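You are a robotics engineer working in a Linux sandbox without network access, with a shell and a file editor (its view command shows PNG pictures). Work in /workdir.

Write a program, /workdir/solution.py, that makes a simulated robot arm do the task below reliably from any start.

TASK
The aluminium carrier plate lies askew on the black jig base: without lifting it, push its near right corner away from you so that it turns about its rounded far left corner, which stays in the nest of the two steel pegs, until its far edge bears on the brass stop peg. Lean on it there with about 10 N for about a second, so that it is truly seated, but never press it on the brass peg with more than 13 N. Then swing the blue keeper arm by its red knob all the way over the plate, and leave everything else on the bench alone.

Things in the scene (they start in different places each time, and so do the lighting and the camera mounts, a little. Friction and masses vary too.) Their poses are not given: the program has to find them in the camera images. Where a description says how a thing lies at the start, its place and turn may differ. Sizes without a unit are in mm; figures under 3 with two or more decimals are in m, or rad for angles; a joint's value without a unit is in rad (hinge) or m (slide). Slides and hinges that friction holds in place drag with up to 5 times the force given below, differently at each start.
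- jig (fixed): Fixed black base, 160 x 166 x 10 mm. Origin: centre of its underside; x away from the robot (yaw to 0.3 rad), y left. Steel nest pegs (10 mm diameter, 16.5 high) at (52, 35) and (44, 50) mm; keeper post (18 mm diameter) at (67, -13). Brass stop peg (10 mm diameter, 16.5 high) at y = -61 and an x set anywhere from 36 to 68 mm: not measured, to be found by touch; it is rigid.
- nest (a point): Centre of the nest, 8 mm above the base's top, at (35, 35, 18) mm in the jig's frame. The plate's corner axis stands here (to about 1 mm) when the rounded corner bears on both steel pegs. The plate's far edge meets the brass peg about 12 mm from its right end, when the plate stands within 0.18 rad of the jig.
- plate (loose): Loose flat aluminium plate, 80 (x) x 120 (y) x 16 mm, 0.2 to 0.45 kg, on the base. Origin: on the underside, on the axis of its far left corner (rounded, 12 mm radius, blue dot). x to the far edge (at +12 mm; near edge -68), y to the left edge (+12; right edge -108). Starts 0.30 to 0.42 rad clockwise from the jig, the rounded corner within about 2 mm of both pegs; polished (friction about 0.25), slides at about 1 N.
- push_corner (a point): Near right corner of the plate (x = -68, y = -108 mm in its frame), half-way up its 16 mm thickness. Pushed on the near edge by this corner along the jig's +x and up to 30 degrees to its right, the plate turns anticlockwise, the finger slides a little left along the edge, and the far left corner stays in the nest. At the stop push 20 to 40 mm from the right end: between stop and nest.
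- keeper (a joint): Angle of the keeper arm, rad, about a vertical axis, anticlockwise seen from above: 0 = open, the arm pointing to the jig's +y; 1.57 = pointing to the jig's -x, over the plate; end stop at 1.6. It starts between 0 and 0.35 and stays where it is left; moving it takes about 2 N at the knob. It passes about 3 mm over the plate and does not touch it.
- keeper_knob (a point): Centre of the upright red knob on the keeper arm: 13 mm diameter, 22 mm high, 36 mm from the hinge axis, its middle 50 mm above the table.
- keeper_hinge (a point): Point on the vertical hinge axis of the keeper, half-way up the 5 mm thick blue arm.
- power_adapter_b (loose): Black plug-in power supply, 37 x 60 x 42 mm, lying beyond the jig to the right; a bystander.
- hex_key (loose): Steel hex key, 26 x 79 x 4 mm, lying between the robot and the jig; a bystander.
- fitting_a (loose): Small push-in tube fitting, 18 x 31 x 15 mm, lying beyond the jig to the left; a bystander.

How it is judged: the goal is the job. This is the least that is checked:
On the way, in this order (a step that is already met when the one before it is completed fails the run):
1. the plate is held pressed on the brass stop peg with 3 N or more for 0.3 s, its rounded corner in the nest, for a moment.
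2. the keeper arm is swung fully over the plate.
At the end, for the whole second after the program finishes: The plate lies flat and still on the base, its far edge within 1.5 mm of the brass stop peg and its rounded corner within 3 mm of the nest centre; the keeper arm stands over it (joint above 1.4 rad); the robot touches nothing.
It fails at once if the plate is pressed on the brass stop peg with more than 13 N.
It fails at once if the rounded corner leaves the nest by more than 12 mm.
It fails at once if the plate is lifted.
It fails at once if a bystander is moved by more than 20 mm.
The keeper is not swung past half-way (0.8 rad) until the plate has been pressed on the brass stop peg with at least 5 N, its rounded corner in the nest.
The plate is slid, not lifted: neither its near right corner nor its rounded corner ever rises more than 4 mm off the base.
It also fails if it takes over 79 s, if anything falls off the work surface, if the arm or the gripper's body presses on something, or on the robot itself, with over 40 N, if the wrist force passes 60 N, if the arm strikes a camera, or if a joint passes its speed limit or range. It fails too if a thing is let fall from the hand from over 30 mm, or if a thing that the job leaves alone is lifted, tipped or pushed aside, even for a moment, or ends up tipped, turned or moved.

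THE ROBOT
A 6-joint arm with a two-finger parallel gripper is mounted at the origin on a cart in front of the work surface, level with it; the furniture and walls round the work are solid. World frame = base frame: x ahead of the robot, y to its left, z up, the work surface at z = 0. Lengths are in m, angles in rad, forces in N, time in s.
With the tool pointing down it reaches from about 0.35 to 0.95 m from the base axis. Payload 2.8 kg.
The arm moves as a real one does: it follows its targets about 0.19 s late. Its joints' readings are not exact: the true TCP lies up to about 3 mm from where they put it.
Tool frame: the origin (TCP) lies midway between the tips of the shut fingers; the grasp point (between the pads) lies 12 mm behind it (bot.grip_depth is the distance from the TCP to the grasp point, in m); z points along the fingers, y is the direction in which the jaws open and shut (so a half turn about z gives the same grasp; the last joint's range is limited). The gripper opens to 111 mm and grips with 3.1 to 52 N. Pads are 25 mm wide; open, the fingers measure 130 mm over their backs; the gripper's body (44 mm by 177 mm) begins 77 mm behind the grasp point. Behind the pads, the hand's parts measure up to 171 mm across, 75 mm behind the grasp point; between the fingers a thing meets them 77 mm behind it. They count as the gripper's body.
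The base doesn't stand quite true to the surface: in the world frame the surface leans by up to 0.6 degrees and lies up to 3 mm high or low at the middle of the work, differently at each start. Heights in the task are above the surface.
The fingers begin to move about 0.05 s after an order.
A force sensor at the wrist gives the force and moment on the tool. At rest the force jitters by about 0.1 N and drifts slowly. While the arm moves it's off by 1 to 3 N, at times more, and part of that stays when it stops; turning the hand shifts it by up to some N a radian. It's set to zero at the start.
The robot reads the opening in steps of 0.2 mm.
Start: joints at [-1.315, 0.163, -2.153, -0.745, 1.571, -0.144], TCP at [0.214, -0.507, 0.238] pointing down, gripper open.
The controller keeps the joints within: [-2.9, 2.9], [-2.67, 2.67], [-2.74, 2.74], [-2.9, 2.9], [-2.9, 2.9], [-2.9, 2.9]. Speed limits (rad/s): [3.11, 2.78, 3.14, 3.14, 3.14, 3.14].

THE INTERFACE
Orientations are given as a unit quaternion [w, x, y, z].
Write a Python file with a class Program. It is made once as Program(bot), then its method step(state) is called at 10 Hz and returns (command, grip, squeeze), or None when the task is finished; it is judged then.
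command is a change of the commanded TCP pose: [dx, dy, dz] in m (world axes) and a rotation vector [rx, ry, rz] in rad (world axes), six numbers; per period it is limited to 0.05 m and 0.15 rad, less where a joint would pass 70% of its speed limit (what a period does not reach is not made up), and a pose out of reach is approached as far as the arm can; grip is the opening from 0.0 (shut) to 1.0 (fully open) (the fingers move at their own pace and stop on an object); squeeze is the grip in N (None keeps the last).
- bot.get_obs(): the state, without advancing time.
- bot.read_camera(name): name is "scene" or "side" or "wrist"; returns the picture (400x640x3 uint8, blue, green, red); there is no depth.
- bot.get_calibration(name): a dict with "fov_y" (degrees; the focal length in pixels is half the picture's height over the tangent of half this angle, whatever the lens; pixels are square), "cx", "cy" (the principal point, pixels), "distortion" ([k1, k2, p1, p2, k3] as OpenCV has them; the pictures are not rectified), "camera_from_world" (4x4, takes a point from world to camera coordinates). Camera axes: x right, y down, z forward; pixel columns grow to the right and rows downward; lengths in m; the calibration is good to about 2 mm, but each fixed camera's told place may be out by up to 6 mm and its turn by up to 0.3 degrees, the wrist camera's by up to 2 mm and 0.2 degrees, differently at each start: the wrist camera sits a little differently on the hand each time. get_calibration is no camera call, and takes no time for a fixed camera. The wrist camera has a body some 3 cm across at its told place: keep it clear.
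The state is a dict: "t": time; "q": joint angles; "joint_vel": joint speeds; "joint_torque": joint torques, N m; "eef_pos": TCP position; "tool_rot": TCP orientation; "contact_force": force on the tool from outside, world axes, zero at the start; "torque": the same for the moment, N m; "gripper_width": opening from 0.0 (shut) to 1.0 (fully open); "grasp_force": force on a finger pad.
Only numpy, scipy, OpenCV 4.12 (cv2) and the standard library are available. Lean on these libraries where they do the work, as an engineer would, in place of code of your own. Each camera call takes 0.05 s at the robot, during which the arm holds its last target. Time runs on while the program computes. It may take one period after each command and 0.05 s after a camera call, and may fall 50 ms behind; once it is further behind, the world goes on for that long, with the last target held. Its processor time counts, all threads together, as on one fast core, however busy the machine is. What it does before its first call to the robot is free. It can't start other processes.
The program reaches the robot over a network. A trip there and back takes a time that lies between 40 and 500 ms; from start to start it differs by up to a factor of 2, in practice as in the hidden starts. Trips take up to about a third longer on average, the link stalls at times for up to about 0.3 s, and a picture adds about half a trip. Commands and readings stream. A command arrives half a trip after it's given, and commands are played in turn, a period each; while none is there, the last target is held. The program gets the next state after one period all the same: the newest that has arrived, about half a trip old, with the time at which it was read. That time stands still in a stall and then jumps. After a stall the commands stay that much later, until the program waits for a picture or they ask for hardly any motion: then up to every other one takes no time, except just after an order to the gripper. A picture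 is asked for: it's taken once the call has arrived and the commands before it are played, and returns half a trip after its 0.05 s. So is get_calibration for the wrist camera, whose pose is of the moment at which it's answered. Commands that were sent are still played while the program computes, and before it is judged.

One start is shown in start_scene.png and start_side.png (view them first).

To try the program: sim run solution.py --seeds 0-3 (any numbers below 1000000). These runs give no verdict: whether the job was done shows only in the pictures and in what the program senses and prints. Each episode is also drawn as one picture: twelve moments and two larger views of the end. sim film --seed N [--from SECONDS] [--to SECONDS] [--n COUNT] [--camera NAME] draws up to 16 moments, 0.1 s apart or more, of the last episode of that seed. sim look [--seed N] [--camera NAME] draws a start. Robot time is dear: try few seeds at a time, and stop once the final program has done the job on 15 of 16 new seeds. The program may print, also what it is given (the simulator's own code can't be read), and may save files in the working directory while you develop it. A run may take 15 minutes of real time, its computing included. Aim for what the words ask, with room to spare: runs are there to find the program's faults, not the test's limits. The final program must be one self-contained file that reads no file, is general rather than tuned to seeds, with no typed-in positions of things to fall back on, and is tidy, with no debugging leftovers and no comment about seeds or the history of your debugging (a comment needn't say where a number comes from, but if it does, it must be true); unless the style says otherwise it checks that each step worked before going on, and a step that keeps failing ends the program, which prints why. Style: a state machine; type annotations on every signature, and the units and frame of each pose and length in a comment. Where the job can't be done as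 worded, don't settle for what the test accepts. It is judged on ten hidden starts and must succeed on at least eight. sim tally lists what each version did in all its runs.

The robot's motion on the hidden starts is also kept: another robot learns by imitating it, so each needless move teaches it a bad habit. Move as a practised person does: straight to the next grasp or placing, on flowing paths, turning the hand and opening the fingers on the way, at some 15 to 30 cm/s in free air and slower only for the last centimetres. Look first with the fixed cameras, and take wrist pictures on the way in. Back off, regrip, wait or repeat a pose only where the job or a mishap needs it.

View /workdir/start_scene.png

View /workdir/start_side.png

```bash
cd /workdir; ls -la; sim --help; for c in run film look tally; do sim $c --help; done; nproc; python3 -V
```

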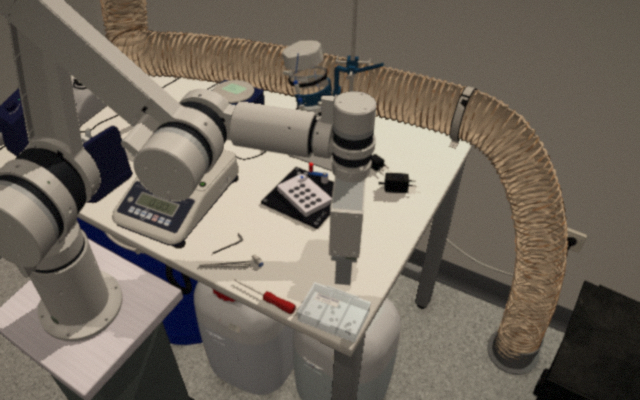

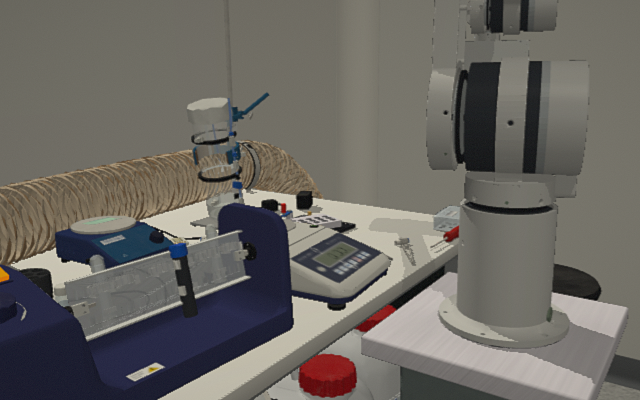

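```text
total 760
drwxr-xr-x  3 agent agent   4096 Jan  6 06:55 .
drwxr-xr-x 23 root  root    4096 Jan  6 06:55 ..
drwxr-xr-x  2 agent agent   4096 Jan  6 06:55 pics
-rw-r--r--  1 agent agent 420139 Jan  1  1970 start_scene.png
-rw-r--r--  1 agent agent 343813 Jan  1  1970 start_side.png
usage: sim [-h] {run,look,film,tally} ...

positional arguments:
  {run,look,film,tally}

options:
  -h, --help            show this help message and exit
usage: sim run [-h] [--seeds SEEDS] [--film] program

positional arguments:
  program

options:
  -h, --help     show this help message and exit
  --seeds SEEDS
  --film
usage: sim film [-h] [--seed SEED] [--from START] [--to STOP] [--n N]
                [--camera CAMERA]

options:
  -h, --help       show this help message and exit
  --seed SEED
  --from START
  --to STOP
  --n N
  --camera CAMERA
usage: sim look [-h] [--seed SEED] [--camera CAMERA]

options:
  -h, --help       show this help message and exit
  --seed SEED
  --camera CAMERA
usage: sim tally [-h] [program]

positional arguments:
  program

options:
  -h, --help  show this help message and exit
4
Python 3.13.15
```

```bash
cd /workdir; for s in 0 1 2 3 4 5; do sim look --seed $s --camera scene; done; sim look --seed 0 --camera wrist; sim look --seed 1 --camera side; ls pics; python3 -c "import cv2,scipy,numpy;print(cv2.__version__,scipy.__version__,numpy.__version__)"; pip list 2>/dev/null
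```

```text
picture: /workdir/pics/look_1.png
picture: /workdir/pics/look_2.png
picture: /workdir/pics/look_3.png
picture: /workdir/pics/look_4.png
picture: /workdir/pics/look_5.png
picture: /workdir/pics/look_6.png
picture: /workdir/pics/look_7.png
picture: /workdir/pics/look_8.png
look_1.png
look_2.png
look_3.png
look_4.png
look_5.png
look_6.png
look_7.png
look_8.png
4.12.0 1.16.1 2.3.5
```

```bash
cd /workdir; python3 -c "
import cv2,numpy as np
ims=[cv2.imread(f'pics/look_{i}.png') for i in range(1,9)]
print([i.shape for i in ims])
ims=[cv2.resize(i,(640,400)) for i in ims]
cv2.imwrite('/tmp/m.png',np.vstack([np.hstack(ims[i:i+2]) for i in range(0,8,2)]))"
```

View /tmp/m.png

```text
[(400, 640, 3), (400, 640, 3), (400, 640, 3), (400, 640, 3), (400, 640, 3), (400, 640, 3), (400, 640, 3), (400, 640, 3)]
```

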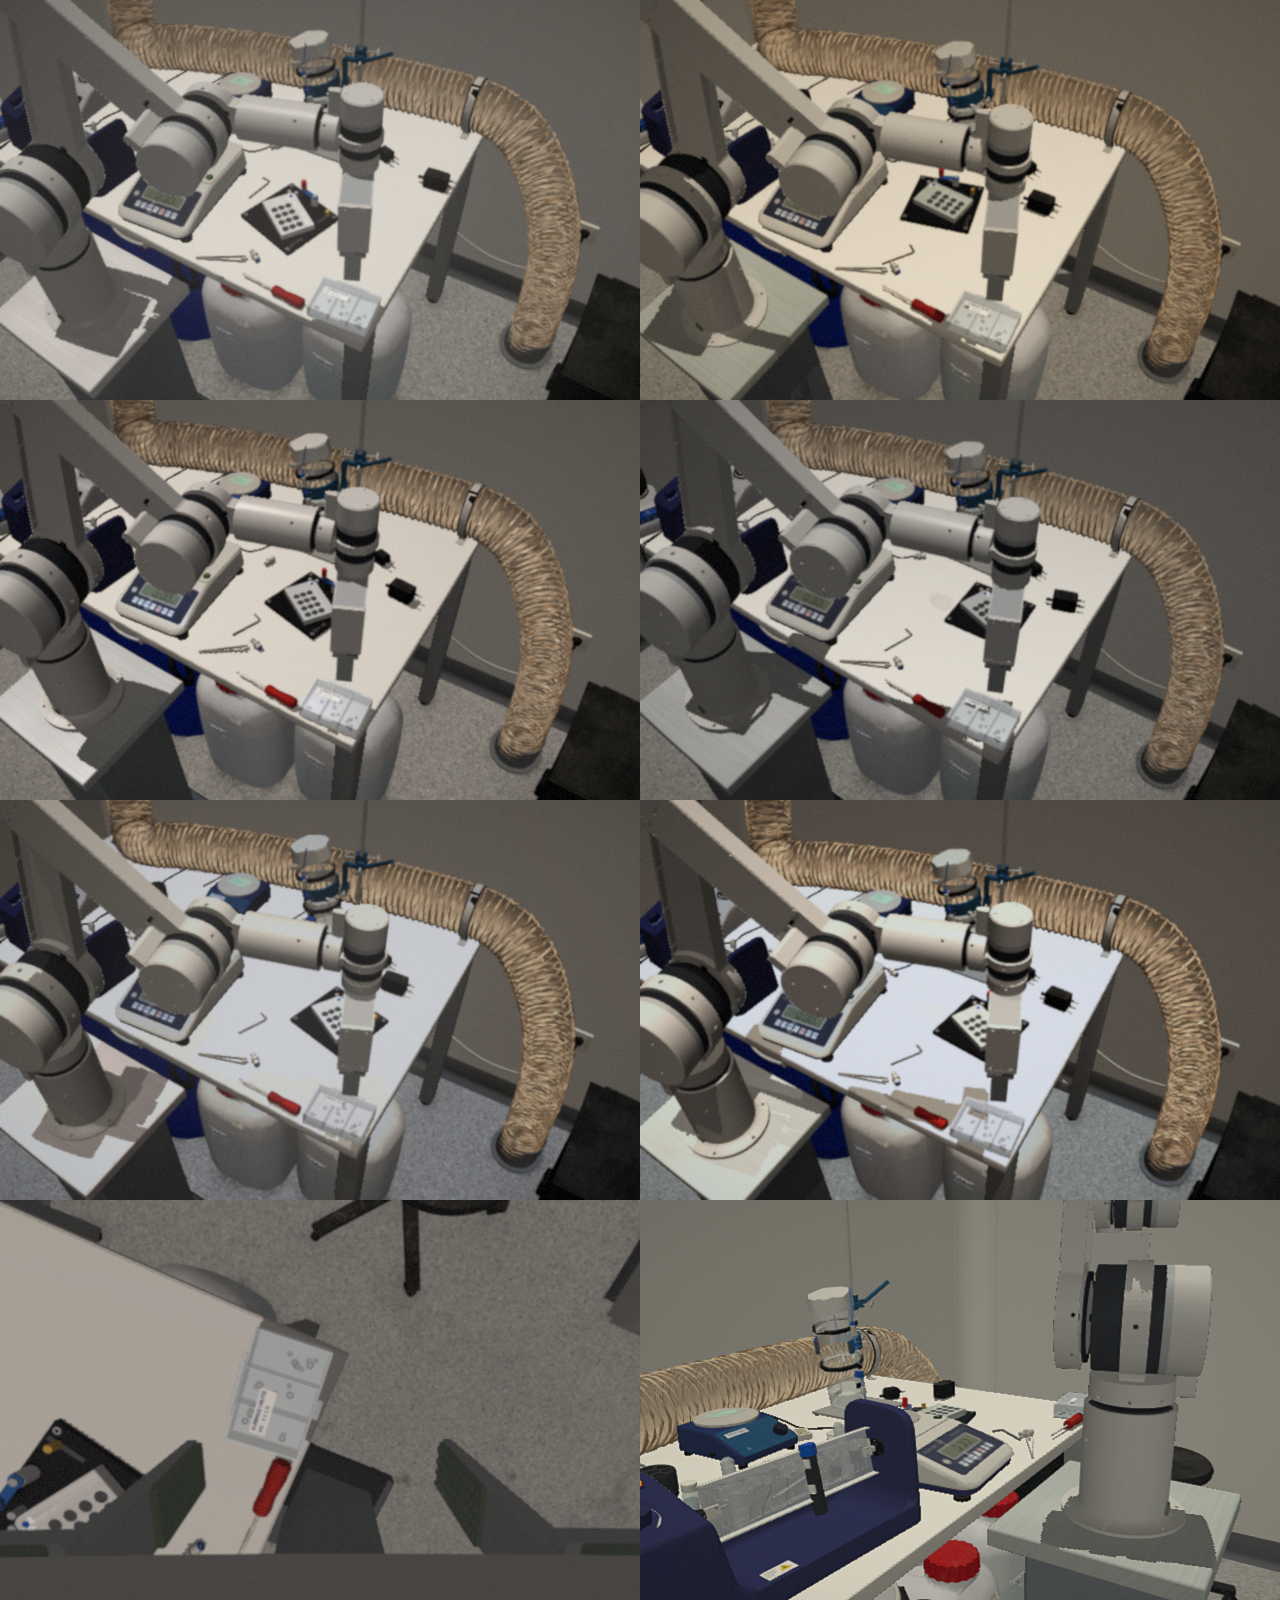

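```bash
cd /workdir; mkdir -p dev; cat > dev/p0.py <<'E'
import numpy as np, cv2, pickle, time, os
np.set_printoptions(precision=4,suppress=True,linewidth=160)
class Program:
    def __init__(s,bot):
        s.bot=bot; s.n=0
        print(bot.get_obs(), bot.grip_depth, [a for a in dir(bot) if a[0]!='_'], os.getcwd())
        for c in ['scene','side','wrist']:
            print(c,bot.get_calibration(c),bot.get_obs()['t'])
        for c in ['scene','side','wrist']:
            bot.read_camera(c); print(c,bot.get_obs()['t'])
    def step(s,st):
        s.n+=1
        print(st['t'])
        if s.n>3: return None
        return np.zeros(6),1.0,None
E
sim run dev/p0.py --seeds 0
```

```text
seed 0: ran (2.28 s)
  peaks (forces smoothed over 0.04 s; joint_speed as a share of its limit): {'wrist_N': 0.03, 'joint_speed': 0.0}
  printed:
    {'t': 0.0, 'q': array([-1.3154,  0.1631, -2.1538, -0.7445,  1.5708, -0.1445]), 'joint_vel': array([ 0.0015, -0.0009, -0.0035, -0.0009, -0.0025, -0.0005]), 'joint_torque': array([ -0.0617, -22.7111,  22.4515,  -4.3712,   0.0027,   0.0016]), 'eef_pos': array([ 0.2139, -0.5062,  0.2379]), 'tool_rot': array([-0.0005,  0.8334, -0.5526, -0.0006]), 'contact_force': array([0., 0., 0.]), 'torque': array([-0.0001, -0.0012,  0.0007]), 'grasp_force': 0.0, 'gripper_width': 0.9998377793799567} 0.0115 ['PlanningError', 'get_calibration', 'get_obs', 'grip_depth', 'read_camera'] /workdir
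    scene {'fov_y': 40.071377764271475, 'cx': 307.023406072386, 'cy': 191.9484113049819, 'distortion': array([-0.1903,  0.    ,  0.    ,  0.    ,  0.    ]), 'camera_from_world': array([[ 0.5067, -0.8616, -0.0303, -0.4625],
           [-0.5944, -0.3237, -0.7362,  0.2335],
           [ 0.6245,  0.391 , -0.6761,  1.1112],
           [ 0.    ,  0.    ,  0.    ,  1.    ]])} 0.0
    side {'fov_y': 38.148559182244824, 'cx': 318.6688285052991, 'cy': 198.4175691433529, 'distortion': array([0.0026, 0.    , 0.    , 0.    , 0.    ]), 'camera_from_world': array([[-0.8372, -0.5466, -0.0183,  0.25  ],
           [-0.1174,  0.2122, -0.9701,  0.1707],
           [ 0.5341, -0.8101, -0.2418,  0.8855],
           [ 0.    ,  0.    ,  0.    ,  1.    ]])} 0.0
    wrist {'fov_y': 57.873553031859736, 'cx': 324.3608570525345, 'cy': 204.33029796797985, 'distortion': array([0.0266, 0.    , 0.    , 0.    , 0.    ]), 'camera_from_world': array([[-0.921 , -0.3895, -0.0011, -0.0035],
           [-0.3772,  0.8912,  0.2519,  0.4996],
           [-0.0971,  0.2325, -0.9677,  0.5443],
           [ 0.    ,  0.    ,  0.    ,  1.    ]])} 0.0417
    scene 0.2167
    side 0.4
    wrist 0.5833
    0.5833
    0.6833
    0.7833
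    0.8833
seed 0 drawn, picture: /workdir/pics/film_1_0.png
1 run
```

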